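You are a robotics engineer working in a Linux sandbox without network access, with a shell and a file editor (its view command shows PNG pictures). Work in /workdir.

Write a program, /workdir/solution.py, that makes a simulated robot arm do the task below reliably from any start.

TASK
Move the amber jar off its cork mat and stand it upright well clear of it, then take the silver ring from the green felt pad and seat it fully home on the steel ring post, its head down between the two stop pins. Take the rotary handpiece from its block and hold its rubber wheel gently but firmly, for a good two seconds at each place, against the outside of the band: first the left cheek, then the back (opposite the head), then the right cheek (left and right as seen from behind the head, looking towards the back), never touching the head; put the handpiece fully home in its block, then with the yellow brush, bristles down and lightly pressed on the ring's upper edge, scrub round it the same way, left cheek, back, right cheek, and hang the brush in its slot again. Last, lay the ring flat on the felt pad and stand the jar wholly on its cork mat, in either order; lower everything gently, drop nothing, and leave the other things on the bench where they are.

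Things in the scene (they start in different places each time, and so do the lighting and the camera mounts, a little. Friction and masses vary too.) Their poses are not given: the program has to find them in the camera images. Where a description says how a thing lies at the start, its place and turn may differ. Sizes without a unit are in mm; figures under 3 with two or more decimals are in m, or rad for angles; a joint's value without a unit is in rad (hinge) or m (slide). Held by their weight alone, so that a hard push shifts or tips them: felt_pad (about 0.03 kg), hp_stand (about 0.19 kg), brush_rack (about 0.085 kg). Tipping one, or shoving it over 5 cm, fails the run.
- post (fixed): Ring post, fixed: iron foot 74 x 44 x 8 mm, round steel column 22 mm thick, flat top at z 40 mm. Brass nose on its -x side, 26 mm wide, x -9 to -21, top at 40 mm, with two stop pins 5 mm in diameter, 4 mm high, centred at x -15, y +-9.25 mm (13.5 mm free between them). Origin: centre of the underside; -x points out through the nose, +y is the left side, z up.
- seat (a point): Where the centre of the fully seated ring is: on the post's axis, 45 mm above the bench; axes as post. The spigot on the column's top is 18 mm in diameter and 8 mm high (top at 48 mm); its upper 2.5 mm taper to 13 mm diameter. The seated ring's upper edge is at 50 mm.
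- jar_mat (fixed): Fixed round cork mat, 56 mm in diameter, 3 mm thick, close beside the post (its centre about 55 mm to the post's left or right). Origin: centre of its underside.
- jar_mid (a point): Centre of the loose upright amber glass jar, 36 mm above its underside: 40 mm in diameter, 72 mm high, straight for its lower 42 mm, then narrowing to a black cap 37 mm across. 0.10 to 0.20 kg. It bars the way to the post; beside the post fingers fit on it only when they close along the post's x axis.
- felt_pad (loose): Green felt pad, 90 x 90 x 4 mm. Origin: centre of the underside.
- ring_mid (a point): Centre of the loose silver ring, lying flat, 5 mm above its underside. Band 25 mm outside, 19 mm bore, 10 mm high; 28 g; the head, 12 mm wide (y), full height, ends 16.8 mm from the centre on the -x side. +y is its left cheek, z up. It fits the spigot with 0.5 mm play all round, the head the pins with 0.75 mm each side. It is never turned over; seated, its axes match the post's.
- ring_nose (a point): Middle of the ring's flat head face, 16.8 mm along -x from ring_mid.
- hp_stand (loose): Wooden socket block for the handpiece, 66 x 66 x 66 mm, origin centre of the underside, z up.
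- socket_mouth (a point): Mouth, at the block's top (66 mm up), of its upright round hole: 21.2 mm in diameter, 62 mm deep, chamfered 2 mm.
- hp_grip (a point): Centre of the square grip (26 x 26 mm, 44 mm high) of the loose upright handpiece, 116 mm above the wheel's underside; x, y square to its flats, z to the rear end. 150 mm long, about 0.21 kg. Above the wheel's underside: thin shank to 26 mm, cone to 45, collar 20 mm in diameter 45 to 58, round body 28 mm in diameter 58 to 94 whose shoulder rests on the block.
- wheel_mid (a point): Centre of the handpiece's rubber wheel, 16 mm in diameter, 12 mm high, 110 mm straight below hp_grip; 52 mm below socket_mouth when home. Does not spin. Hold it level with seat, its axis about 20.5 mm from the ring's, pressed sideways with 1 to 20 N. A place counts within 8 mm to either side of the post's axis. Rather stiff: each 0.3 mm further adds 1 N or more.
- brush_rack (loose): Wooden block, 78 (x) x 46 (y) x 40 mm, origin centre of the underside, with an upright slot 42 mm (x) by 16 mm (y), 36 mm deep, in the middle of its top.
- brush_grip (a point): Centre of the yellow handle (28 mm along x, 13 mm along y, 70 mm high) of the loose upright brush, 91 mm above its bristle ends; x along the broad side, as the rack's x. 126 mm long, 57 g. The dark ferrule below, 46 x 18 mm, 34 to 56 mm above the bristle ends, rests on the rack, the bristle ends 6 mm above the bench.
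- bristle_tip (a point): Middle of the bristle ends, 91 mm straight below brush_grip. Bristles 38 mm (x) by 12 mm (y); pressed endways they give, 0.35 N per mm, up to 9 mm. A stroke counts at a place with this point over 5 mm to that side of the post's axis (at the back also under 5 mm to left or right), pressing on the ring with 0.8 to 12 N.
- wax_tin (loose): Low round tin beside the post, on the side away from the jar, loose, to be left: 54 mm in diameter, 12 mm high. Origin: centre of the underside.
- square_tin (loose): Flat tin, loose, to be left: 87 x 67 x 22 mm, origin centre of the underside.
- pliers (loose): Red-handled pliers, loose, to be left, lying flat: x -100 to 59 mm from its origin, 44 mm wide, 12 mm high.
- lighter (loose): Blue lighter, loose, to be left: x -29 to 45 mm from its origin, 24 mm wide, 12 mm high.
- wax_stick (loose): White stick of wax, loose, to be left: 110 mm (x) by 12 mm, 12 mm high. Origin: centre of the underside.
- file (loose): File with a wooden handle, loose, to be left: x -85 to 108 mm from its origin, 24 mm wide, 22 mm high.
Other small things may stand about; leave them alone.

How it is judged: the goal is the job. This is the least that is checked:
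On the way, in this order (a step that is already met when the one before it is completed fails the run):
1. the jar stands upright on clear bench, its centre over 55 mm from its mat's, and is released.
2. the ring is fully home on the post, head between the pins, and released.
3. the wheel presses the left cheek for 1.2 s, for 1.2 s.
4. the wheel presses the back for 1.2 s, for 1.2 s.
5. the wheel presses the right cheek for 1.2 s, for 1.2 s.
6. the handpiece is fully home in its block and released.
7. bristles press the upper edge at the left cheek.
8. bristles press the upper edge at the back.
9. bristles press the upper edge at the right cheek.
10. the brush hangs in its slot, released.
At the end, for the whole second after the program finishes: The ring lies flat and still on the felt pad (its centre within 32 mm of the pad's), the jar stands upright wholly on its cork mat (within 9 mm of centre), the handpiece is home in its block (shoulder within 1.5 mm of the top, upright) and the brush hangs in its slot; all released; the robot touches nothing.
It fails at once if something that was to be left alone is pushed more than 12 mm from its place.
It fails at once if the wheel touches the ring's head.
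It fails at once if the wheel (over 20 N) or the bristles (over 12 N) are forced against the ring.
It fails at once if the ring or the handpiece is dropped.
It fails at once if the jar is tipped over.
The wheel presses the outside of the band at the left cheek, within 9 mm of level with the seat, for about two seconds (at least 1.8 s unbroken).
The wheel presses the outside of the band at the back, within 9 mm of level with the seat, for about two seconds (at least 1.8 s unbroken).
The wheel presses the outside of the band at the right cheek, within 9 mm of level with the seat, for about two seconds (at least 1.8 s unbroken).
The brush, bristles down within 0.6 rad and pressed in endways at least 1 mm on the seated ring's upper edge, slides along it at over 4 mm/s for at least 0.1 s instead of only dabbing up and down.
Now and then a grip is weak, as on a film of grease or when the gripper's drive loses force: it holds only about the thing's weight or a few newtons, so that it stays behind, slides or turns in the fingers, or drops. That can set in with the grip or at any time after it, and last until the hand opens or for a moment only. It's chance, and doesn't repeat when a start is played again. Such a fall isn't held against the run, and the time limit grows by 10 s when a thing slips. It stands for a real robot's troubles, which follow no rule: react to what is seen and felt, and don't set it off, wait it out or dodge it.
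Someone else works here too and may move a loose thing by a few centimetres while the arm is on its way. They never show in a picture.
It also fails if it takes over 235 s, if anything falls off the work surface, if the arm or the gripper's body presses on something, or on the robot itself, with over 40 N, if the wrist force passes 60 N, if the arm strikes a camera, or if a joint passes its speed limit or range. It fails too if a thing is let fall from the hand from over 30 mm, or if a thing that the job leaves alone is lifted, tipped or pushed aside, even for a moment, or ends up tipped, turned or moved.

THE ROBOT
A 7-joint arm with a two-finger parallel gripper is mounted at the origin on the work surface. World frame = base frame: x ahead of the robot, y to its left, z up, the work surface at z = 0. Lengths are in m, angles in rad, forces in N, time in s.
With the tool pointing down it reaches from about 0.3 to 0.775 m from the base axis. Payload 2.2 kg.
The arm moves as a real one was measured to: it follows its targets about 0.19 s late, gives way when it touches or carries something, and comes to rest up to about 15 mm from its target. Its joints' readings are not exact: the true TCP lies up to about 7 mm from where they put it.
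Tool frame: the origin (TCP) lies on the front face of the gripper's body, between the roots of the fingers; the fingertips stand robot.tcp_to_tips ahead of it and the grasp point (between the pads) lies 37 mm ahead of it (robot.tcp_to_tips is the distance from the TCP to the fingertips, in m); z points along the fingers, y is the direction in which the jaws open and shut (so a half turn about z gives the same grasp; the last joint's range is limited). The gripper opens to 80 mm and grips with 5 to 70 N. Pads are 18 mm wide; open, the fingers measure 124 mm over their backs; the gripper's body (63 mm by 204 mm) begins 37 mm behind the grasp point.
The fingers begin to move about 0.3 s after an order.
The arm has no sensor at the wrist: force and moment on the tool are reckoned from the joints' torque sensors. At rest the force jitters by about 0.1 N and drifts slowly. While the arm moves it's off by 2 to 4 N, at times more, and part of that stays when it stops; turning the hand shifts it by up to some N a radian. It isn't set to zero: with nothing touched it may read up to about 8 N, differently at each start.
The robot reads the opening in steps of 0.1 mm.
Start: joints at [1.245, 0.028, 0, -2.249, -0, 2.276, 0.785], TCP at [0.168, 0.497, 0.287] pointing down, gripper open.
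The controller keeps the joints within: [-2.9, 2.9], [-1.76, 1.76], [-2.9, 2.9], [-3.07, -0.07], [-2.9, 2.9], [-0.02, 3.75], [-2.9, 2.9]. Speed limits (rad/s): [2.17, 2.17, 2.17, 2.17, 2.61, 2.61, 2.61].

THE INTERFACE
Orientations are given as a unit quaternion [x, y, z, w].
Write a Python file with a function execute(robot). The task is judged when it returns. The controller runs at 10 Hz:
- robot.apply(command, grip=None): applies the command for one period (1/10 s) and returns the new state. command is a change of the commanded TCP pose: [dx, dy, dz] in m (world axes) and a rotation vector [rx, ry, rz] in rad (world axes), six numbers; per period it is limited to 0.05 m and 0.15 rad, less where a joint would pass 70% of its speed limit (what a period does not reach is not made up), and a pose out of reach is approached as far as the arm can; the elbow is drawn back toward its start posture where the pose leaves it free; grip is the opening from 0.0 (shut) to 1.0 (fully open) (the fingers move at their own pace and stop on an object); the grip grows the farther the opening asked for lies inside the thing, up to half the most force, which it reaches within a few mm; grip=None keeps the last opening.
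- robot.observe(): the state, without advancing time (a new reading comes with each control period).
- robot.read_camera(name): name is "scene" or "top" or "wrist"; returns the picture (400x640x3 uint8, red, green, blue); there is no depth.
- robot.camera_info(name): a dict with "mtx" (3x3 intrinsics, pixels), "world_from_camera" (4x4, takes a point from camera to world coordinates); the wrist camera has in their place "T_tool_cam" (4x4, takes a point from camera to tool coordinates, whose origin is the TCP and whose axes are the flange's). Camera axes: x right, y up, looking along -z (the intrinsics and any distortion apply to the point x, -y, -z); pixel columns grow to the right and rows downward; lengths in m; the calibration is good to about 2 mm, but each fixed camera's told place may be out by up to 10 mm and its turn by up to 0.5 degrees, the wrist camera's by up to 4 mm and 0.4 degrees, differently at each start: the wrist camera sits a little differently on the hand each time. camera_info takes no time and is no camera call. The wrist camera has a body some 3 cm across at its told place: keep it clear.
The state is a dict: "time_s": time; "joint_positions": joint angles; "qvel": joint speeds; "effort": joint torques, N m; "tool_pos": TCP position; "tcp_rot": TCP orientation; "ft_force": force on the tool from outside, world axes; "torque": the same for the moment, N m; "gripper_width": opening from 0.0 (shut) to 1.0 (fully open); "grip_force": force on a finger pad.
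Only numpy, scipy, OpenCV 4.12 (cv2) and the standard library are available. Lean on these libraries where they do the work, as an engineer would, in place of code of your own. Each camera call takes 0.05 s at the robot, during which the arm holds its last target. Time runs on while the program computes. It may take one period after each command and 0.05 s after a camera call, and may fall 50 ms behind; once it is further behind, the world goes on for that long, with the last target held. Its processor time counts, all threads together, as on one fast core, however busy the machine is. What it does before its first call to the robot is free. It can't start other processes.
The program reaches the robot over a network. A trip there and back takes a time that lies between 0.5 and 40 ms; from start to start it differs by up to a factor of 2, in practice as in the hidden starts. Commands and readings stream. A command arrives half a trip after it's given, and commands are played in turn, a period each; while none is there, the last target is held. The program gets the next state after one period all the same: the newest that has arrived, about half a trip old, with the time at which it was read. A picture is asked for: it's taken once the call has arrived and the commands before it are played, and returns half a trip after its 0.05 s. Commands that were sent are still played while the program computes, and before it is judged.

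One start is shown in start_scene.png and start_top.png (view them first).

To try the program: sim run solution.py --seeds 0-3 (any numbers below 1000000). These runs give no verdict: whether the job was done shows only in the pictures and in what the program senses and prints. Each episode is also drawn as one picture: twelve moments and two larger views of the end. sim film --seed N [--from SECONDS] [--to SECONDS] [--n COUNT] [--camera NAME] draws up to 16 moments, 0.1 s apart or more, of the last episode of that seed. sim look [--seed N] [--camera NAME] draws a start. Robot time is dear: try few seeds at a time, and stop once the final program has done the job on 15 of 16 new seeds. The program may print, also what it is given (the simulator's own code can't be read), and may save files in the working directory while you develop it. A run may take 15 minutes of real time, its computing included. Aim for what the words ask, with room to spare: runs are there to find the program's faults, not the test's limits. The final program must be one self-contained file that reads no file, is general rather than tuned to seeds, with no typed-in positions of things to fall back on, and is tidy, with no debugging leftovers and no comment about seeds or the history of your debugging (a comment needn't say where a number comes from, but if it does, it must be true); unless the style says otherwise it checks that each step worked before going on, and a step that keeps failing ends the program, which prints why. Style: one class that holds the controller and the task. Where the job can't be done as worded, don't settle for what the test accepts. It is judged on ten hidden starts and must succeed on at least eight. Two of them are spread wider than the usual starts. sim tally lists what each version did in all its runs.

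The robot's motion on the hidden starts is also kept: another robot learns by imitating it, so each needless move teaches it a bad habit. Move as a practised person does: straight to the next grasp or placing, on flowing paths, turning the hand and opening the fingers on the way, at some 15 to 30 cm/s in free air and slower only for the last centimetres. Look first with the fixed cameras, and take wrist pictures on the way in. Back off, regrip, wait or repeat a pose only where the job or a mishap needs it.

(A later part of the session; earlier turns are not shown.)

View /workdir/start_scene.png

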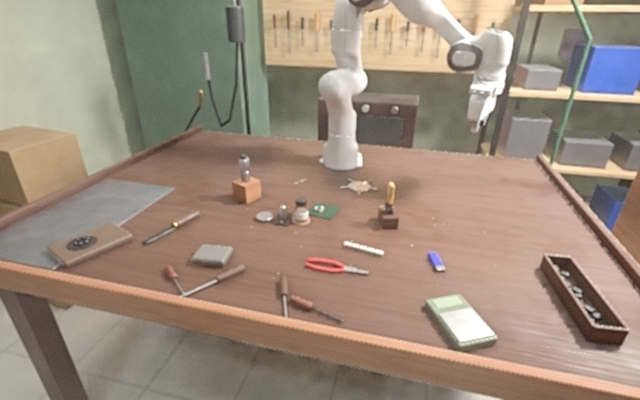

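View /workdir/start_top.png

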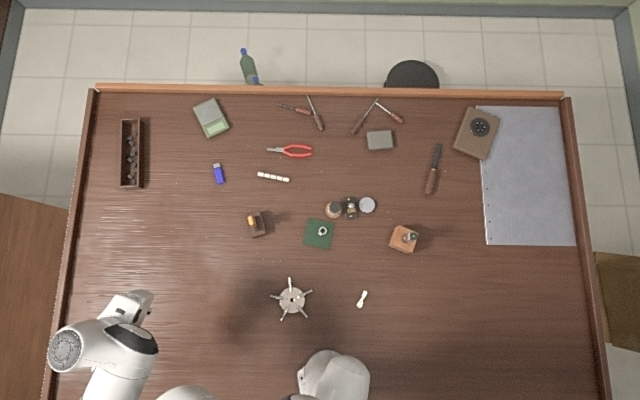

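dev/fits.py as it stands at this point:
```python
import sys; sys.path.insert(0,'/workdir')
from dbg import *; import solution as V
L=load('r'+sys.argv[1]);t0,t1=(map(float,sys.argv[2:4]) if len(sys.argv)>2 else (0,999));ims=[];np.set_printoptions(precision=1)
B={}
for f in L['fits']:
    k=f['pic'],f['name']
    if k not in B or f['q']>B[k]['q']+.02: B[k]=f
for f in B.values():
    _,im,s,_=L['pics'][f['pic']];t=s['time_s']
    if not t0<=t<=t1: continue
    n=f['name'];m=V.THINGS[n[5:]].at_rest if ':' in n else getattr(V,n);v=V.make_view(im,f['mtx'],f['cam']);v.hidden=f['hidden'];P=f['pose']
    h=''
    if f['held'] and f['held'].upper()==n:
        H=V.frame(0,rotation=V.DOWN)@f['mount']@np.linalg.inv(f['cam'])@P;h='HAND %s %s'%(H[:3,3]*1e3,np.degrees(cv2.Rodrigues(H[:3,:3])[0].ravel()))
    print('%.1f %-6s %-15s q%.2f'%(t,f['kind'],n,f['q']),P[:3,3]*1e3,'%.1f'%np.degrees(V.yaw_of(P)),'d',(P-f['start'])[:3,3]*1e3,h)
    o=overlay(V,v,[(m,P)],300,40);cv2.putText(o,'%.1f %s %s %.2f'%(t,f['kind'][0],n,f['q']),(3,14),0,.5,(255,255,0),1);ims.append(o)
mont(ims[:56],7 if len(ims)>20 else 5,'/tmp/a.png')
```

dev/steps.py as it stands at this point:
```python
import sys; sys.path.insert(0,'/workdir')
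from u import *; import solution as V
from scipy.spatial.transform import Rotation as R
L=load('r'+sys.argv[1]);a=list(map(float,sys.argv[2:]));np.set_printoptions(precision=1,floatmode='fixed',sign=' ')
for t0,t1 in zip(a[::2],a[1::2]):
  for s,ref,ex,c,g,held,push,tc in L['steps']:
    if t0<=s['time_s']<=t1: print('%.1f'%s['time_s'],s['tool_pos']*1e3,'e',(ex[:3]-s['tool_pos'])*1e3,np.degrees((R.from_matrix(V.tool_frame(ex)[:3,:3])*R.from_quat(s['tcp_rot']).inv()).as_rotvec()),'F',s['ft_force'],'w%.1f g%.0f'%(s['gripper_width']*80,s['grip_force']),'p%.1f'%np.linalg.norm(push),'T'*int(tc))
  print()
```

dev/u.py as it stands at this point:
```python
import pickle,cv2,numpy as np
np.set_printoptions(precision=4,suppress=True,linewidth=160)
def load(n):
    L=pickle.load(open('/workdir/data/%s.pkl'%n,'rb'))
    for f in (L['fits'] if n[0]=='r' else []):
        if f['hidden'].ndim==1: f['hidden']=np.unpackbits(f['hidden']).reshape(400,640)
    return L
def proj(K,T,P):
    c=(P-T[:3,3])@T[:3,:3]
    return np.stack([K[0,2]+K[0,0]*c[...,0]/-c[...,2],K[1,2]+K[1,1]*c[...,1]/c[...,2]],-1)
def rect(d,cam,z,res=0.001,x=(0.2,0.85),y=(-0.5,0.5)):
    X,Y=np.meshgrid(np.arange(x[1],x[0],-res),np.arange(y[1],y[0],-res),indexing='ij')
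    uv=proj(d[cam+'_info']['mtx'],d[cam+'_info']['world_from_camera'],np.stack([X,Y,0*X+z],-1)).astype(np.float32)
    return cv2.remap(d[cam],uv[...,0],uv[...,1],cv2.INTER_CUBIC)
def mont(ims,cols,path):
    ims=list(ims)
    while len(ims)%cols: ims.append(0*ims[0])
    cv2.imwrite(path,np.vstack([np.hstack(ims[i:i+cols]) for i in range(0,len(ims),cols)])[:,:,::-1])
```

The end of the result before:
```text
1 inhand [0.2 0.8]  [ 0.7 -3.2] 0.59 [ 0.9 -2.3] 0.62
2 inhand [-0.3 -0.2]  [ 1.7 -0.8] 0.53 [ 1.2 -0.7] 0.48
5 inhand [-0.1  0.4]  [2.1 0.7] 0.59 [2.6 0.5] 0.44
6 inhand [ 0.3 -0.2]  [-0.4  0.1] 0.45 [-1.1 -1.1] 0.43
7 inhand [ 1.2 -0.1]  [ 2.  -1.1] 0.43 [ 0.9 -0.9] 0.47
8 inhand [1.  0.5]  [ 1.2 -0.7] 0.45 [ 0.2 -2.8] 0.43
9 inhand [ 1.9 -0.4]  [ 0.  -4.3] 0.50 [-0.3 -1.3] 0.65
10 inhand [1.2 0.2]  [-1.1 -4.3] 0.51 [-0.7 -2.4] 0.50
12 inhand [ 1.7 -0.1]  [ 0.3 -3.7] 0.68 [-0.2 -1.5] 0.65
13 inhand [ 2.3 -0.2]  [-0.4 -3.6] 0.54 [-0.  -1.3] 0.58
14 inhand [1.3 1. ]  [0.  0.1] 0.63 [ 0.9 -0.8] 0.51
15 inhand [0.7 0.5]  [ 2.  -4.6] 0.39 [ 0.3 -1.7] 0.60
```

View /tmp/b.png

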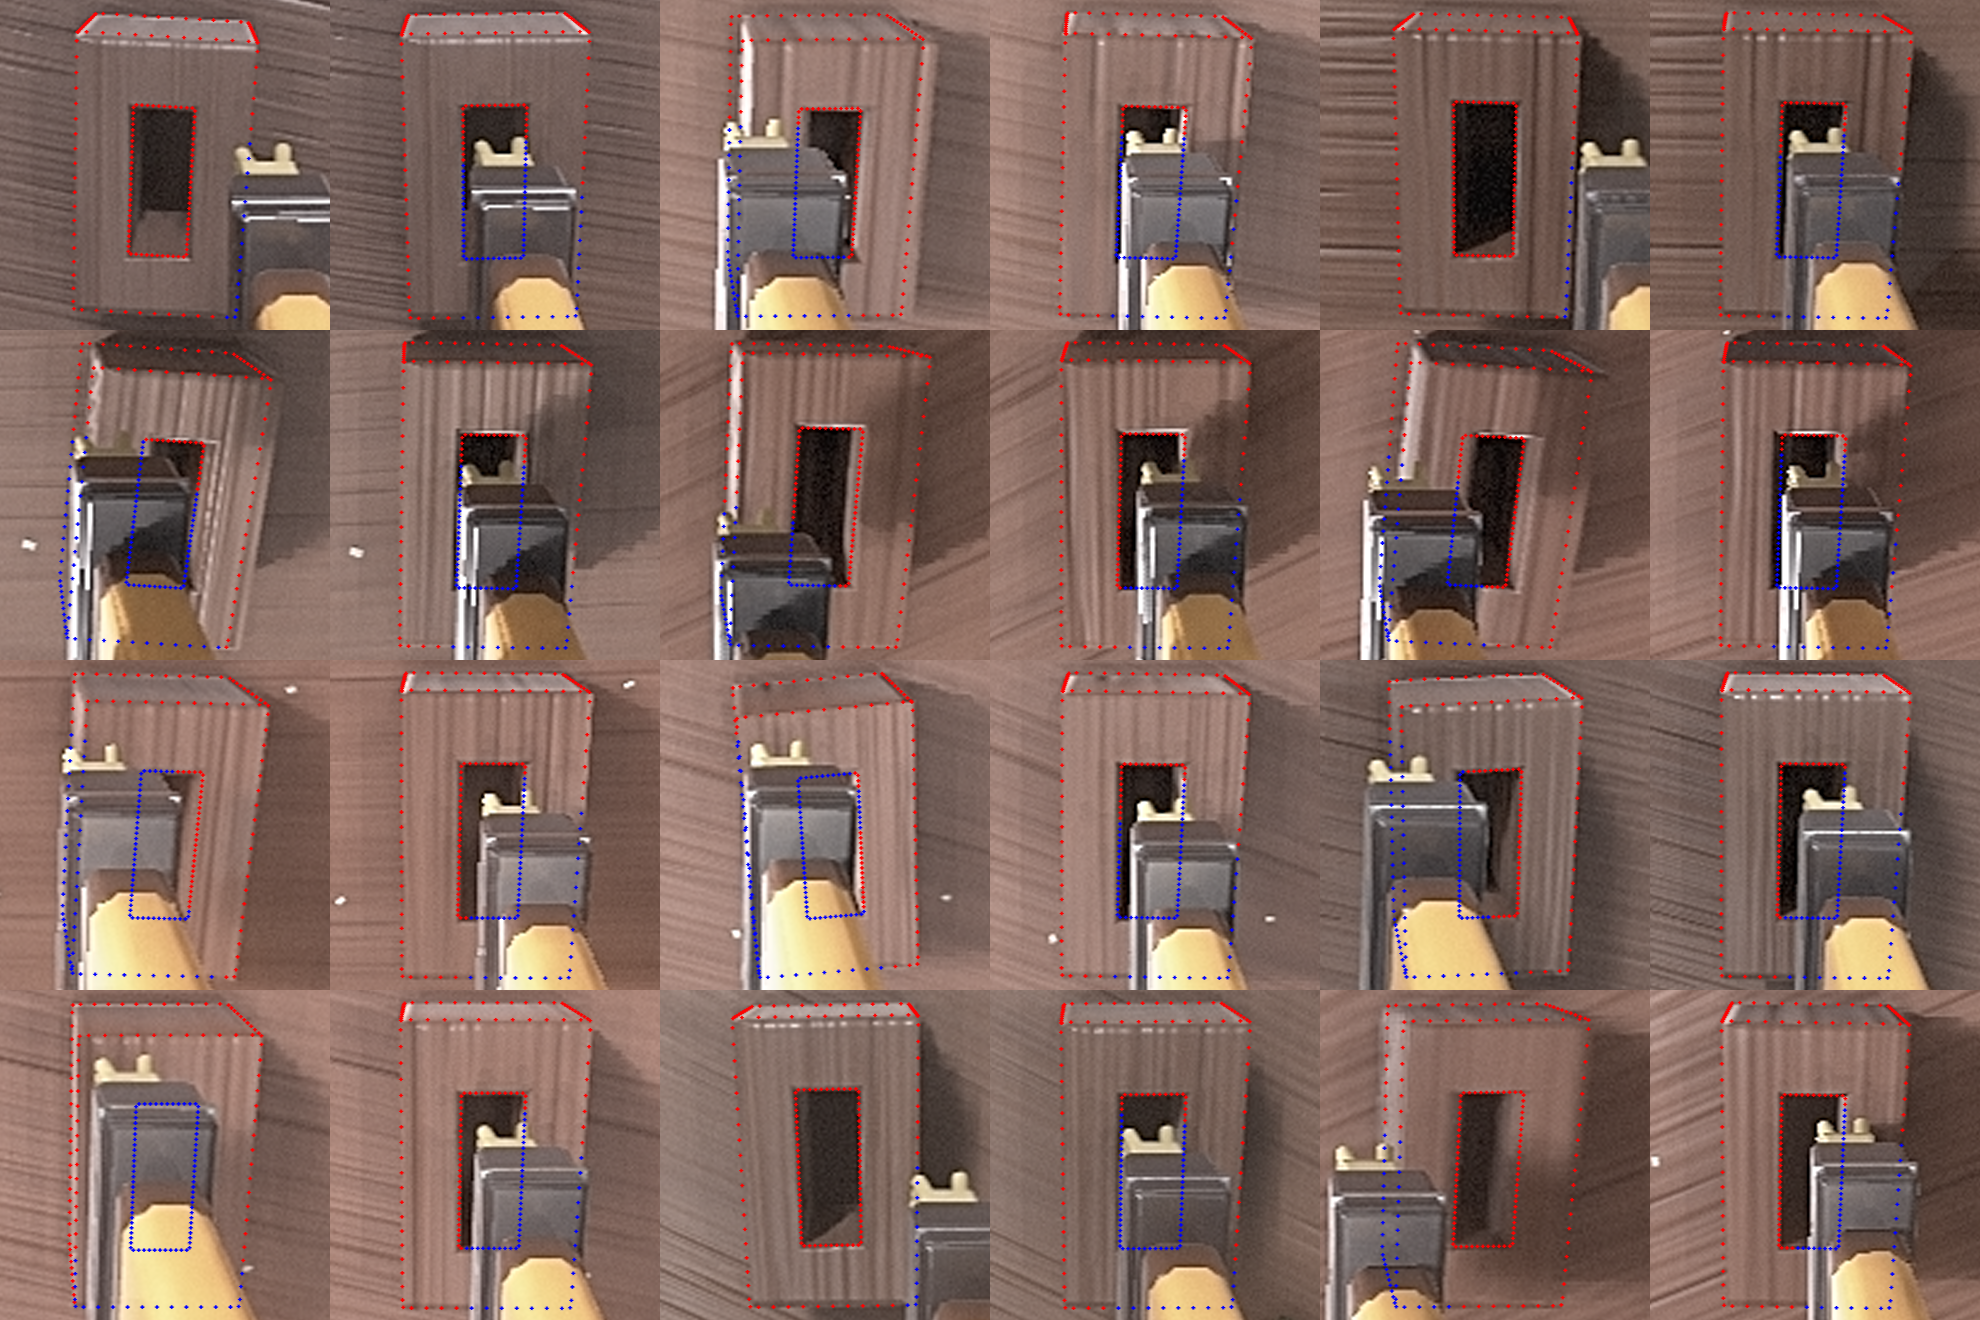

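```bash
cd /workdir/dev; python3 fits.py 9 11 22; python3 steps.py 9 16.3 20 79.5 81.5; python3 - <<'E'
from u import *
for r in (13,10,9):
    S=load('r%d'%r)['steps'];F=np.array([s[0]['ft_force'] for s in S]);d=np.array([np.linalg.norm(F[i]-np.median(F[max(0,i-15):i+15],0)) for i in range(len(F))])
    print(r,[(round(S[i][0]['time_s'],1),d[i].round(1)) for i in np.argsort(-d)[:5]])
E
```

View /tmp/a.png

```text
11.2 fit    PAD             q0.82 [456.9 -98.8   3.5] -4.4 d [0.5 2.7 0.9] 
11.2 fit    RING            q0.80 [465.7 -87.7   7.5] 30.0 d [ 0.1  0.  -0. ] 
12.1 fit    PAD             q0.82 [455.9 -97.4   2.4] -4.0 d [-0.9  1.4 -1.1] 
12.1 fit    RING            q0.79 [464.6 -86.3   6.4] 31.0 d [-1.1  1.4 -0. ] 
13.7 fit    RING            q0.60 [464.6 -87.4   6.1] 30.9 d [-0.5 -0.4 -0.3] HAND [ -1.1  -0.1 -48.3] [-0.   0.4 -0.3]
15.3 fit    RING            q0.57 [565.1 -84.5  79.7] 15.1 d [ 0.  -0.1  0. ] HAND [ -1.1  -0.1 -48.3] [-0.   0.3 -0.2]
15.3 search POST            q0.49 [576.6 -83.3   4.5] 12.7 d [-3.8  2.2  1.8] 
16.1 fit    RING            q0.55 [577.3 -83.5  61.2] 13.2 d [ 0.  -0.1  0. ] HAND [ -1.   -0.1 -48.3] [-0.   0.3  0.2]
16.1 fit    POST            q0.47 [576.4 -83.4   4.4] 13.1 d [-0.  -0.3 -0.1] 
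17.5 fit    RING            q0.57 [575.5 -82.7  48.2] 13.2 d [0.1 0.  0.3] HAND [ -1.    0.  -47.9] [-0.   1.7  0.2]
20.5 fit    POST            q0.55 [576.5 -83.5   2.8] 13.4 d [ 0.1 -0.1 -0.1] 
20.5 search RING            q0.63 [575.  -83.   42.8] 10.8 d [-1.5  0.5 -0. ] 
16.3 [578.2 -82.4 106.3] e [-0.7 -0.5  1.0] [ 0.1 -0.0  0.0] F [-4.2 -3.2 -1.7] w23.3 g35 p0.0 
16.4 [578.3 -82.5 105.5] e [-0.8 -0.4  0.5] [ 0.1  0.0  0.0] F [-4.2 -3.2 -1.3] w23.3 g35 p0.0 
16.5 [578.1 -82.7 104.5] e [-0.7 -0.3  0.3] [-0.0  0.1  0.1] F [-4.3 -3.4 -1.7] w23.3 g35 p0.0 
16.6 [578.0 -82.9 104.3] e [-0.6 -0.1 -0.1] [-0.1  0.0  0.1] F [-4.1 -3.6 -2.0] w23.3 g35 p0.0 
16.7 [577.9 -83.2 104.0] e [-0.5  0.1 -1.0] [-0.1  0.0  0.1] F [-4.2 -3.5 -1.7] w23.3 g35 p0.0 
16.8 [577.7 -83.3 102.3] e [-0.3  0.3 -1.1] [-0.1  0.1  0.2] F [-4.3 -3.8 -1.6] w23.3 g35 p0.0 
16.9 [577.5 -83.3 100.0] e [-0.1  0.2 -0.6] [-0.1  0.1  0.2] F [-3.8 -4.2 -1.7] w23.3 g35 p0.0 
17.0 [577.1 -83.0  97.5] e [ 0.3 -0.1 -0.0] [-0.1  0.0  0.1] F [-6.2 -3.8  1.5] w23.3 g35 p0.0 
17.1 [576.9 -82.7  97.0] e [ 0.5 -0.4 -1.5] [-0.1 -0.1  0.1] F [-7.3 -3.8  1.6] w23.3 g35 p0.0 
17.2 [576.8 -82.6  96.9] e [ 0.6 -0.4 -3.4] [-0.1 -0.1  0.0] F [-7.0 -3.9  2.3] w23.3 g35 p0.0 T
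17.3 [576.8 -82.6  96.7] e [ 0.6 -0.4 -5.2] [-0.1 -0.1 -0.0] F [-7.0 -4.1  3.3] w23.3 g35 p0.0 T
17.4 [576.6 -82.6  96.3] e [ 0.8 -0.5 -6.8] [-0.1 -0.1 -0.1] F [-7.9 -3.8  5.9] w23.3 g35 p0.0 T
17.6 [576.4 -82.5  95.8] e [ 0.2 -0.1  0.6] [-0.1 -0.2 -0.1] F [-9.6 -3.1  8.7] w23.3 g35 p0.0 T
17.7 [576.4 -82.5  95.8] e [ 0.2 -0.1  0.4] [-0.1 -0.2 -0.1] F [-9.7 -3.0  7.0] w23.3 g35 p0.0 T
17.8 [576.4 -82.4  95.9] e [ 0.2 -0.2 -0.1] [-0.0 -0.2 -0.0] F [-10.2  -3.0   7.2] w23.3 g35 p0.0 T
17.9 [576.4 -82.3  95.8] e [ 0.2 -0.3 -0.9] [ 0.0 -0.2  0.2] F [-10.1  -3.1   7.4] w23.3 g35 p0.0 T
18.0 [576.4 -82.2  95.8] e [ 0.2 -0.4 -1.9] [ 0.0 -0.2  0.3] F [-9.8 -2.7  8.2] w23.3 g35 p0.0 T
18.1 [576.4 -82.1  95.7] e [ 0.2 -0.4 -3.0] [-0.0 -0.2  0.4] F [-9.9 -2.6  8.0] w23.3 g35 p0.0 T
18.2 [575.9 -82.2  94.6] e [ 0.7 -0.3 -3.0] [-0.0 -0.3  0.3] F [-5.6 -2.9 -0.0] w23.3 g35 p0.0 T
18.3 [575.5 -82.2  91.4] e [ 1.1 -0.3 -0.9] [-0.1 -0.3  0.2] F [-4.8 -2.8 -0.8] w23.3 g35 p0.0 T
18.4 [575.5 -82.2  90.8] e [ 1.1 -0.4 -0.9] [-0.0 -0.2  0.2] F [-9.4 -2.5  6.7] w23.3 g35 p0.0 T
18.5 [575.5 -82.1  90.8] e [ 1.1 -0.4 -1.3] [-0.0 -0.2  0.2] F [-9.4 -2.4  5.7] w23.3 g35 p0.0 T
18.6 [575.5 -82.1  90.8] e [ 1.1 -0.4 -1.4] [-0.0 -0.2  0.3] F [-9.2 -2.2  5.8] w23.3 g35 p0.0 T
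18.7 [575.5 -82.1  90.8] e [ 1.1 -0.4 -1.5] [-0.0 -0.2 -0.4] F [-8.8 -2.7  5.2] w23.3 g35 p0.0 T
18.8 [575.5 -82.2  90.8] e [ 1.1 -0.3 -1.5] [-0.0 -0.2 -0.9] F [-9.0 -2.6  6.1] w23.3 g35 p0.0 T
18.9 [575.5 -82.3  90.8] e [ 1.1 -0.2 -1.5] [-0.0 -0.2 -0.6] F [-9.9 -2.7  6.5] w23.3 g35 p0.0 T
19.0 [575.5 -82.4  90.8] e [ 1.1 -0.2 -1.5] [-0.0 -0.2 -0.1] F [-9.7 -2.5  6.2] w23.3 g35 p0.0 T
19.1 [575.5 -82.4  90.8] e [ 1.1 -0.2 -1.5] [-0.0 -0.2 -0.1] F [-10.0  -3.1   6.4] w23.3 g35 p0.0 T
19.2 [575.5 -82.4  90.8] e [ 1.1 -0.2 -1.5] [-0.0 -0.2  0.1] F [-9.8 -2.7  6.3] w23.3 g35 p0.0 T
19.3 [575.5 -82.3  90.8] e [ 1.1 -0.2 -1.5] [-0.0 -0.2  0.4] F [-8.7 -2.5  5.6] w23.3 g35 p0.0 T
19.4 [575.5 -82.2  90.8] e [ 1.1 -0.4 -1.5] [-0.0 -0.2  0.4] F [-8.8 -2.6  5.2] w23.3 g35 p0.0 T
19.5 [575.5 -82.1  90.8] e [ 1.1 -0.4 -1.5] [-0.0 -0.2  0.2] F [-9.0 -3.2  6.2] w23.3 g35 p0.0 T
19.6 [575.5 -82.1  90.8] e [-0.0 -0.0  0.0] [-0.0 -0.2  0.3] F [-9.0 -3.1  5.8] w23.3 g35 p0.0 
19.7 [575.5 -82.1  90.8] e [-0.0 -0.0 -0.0] [-0.0 -0.2  0.4] F [-9.0 -3.4  5.3] w23.3 g35 p0.0 
19.8 [575.5 -82.1  90.8] e [-0.0 -0.0 -0.0] [-0.0 -0.2  0.4] F [-9.0 -3.4  5.3] w23.3 g35 p0.0 
19.9 [575.9 -82.1  90.9] e [-0.3 -0.0 -0.1] [-0.0 -0.1  0.4] F [-3.7 -4.1 -1.9] w26.7 g0 p0.0 
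20.0 [576.5 -81.8  91.1] e [-1.0 -0.3 -0.3] [-0.0  0.1  0.3] F [-4.2 -3.4 -2.1] w35.7 g0 p0.0 

79.6 [ 570.6   55.4   79.4] e [-0.1  0.0 -0.3] [ 0.0 -0.1 -0.1] F [-2.7  0.7 -2.2] w39.2 g3 p0.0 
79.7 [ 570.9   55.4   80.2] e [-0.5  0.0  0.4] [ 0.0  0.0 -0.1] F [-2.8  1.0 -3.2] w39.2 g3 p0.0 
79.8 [ 571.9   55.2   84.0] e [-1.4  0.2  1.1] [ 0.0  0.1 -0.1] F [-3.4  0.6 -3.3] w39.2 g3 p0.0 
79.9 [ 572.8   55.1   91.1] e [-2.3  0.3  0.8] [ 0.0  0.1 -0.1] F [-3.3  0.4 -2.7] w37.4 g3 p0.0 
80.0 [ 573.7   54.0   99.8] e [-3.3 -0.4 -0.6] [-0.0  0.1 -0.1] F [-3.2  2.1 -2.3] w36.4 g3 p0.0 
80.1 [ 573.7   48.3  106.3] e [-3.4 -0.4 -1.6] [-0.0  0.2 -0.2] F [-1.8  3.2 -1.7] w36.4 g3 p0.0 
80.2 [ 572.8   37.2  109.1] e [-2.8  0.6 -1.5] [ 0.1  0.3 -0.2] F [-1.8  1.8 -2.6] w24.0 g0 p0.0 
80.3 [ 571.4   23.2  109.4] e [-1.7  1.2 -0.7] [ 0.1  0.1 -0.1] F [-1.8  1.2 -2.0] w5.3 g0 p0.0 
80.4 [ 570.7    8.1  109.9] e [ 0.7 15.0 -0.4] [ 0.1  0.1 -0.0] F [-1.3  1.4 -1.1] w0.7 g0 p0.0 
80.5 [570.6  -1.3 110.3] e [ 0.7 24.4 -0.8] [ 0.0  0.1  0.2] F [-2.4 -2.1 -1.5] w0.4 g0 p0.0 
80.6 [ 570.6    5.5  110.3] e [ 0.7 17.6 -0.8] [ 0.0  0.1 -0.1] F [-2.3 -1.1 -1.9] w0.4 g0 p0.0 
80.7 [ 570.3   21.5  110.3] e [ 1.1  1.7 -0.8] [ 0.0  0.1 -0.2] F [-1.9  1.1 -2.4] w3.8 g0 p0.0 
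80.8 [ 569.7   34.6  110.3] e [  1.7 -11.5  -0.9] [ 0.0  0.1 -0.6] F [-2.5  0.6 -2.1] w12.8 g0 p0.0 
80.9 [ 569.8   36.3  110.3] e [  1.6 -13.1  -0.8] [ 0.0  0.1 -0.6] F [-2.8  0.8 -2.1] w22.6 g0 p0.0 
81.0 [ 570.7   28.6  109.7] e [ 0.7 -5.4 -0.3] [ 0.2  0.1 -0.1] F [-2.8  2.2 -2.8] w32.5 g0 p0.0 
81.1 [ 571.5   19.4  109.9] e [-0.2  3.7  1.1] [ 0.2  0.0  0.2] F [-3.1  0.7 -2.5] w38.9 g0 p0.0 
81.2 [ 572.3   14.8  112.9] e [-0.9  8.4  2.9] [ 0.2 -0.2  0.2] F [-2.4  0.5 -2.6] w39.9 g0 p0.0 
81.3 [ 572.8   16.2  120.6] e [-1.4  7.0  3.9] [ 0.0 -0.3  0.1] F [-2.5  0.6 -2.5] w40.0 g0 p0.0 
81.4 [ 573.6   20.7  132.3] e [-2.3  2.4  3.6] [-0.1 -0.2 -0.1] F [-2.1  1.0 -3.3] w40.0 g0 p0.0 

13 [(49.1, np.float64(14.1)), (84.3, np.float64(11.5)), (76.9, np.float64(9.2)), (68.9, np.float64(9.0)), (21.3, np.float64(8.9))]
10 [(18.3, np.float64(9.7)), (72.5, np.float64(8.6)), (18.2, np.float64(8.3)), (80.4, np.float64(8.0)), (47.4, np.float64(7.1))]
9 [(47.6, np.float64(10.7)), (66.6, np.float64(9.0)), (74.4, np.float64(8.1)), (87.1, np.float64(7.8)), (18.3, np.float64(7.8))]
```

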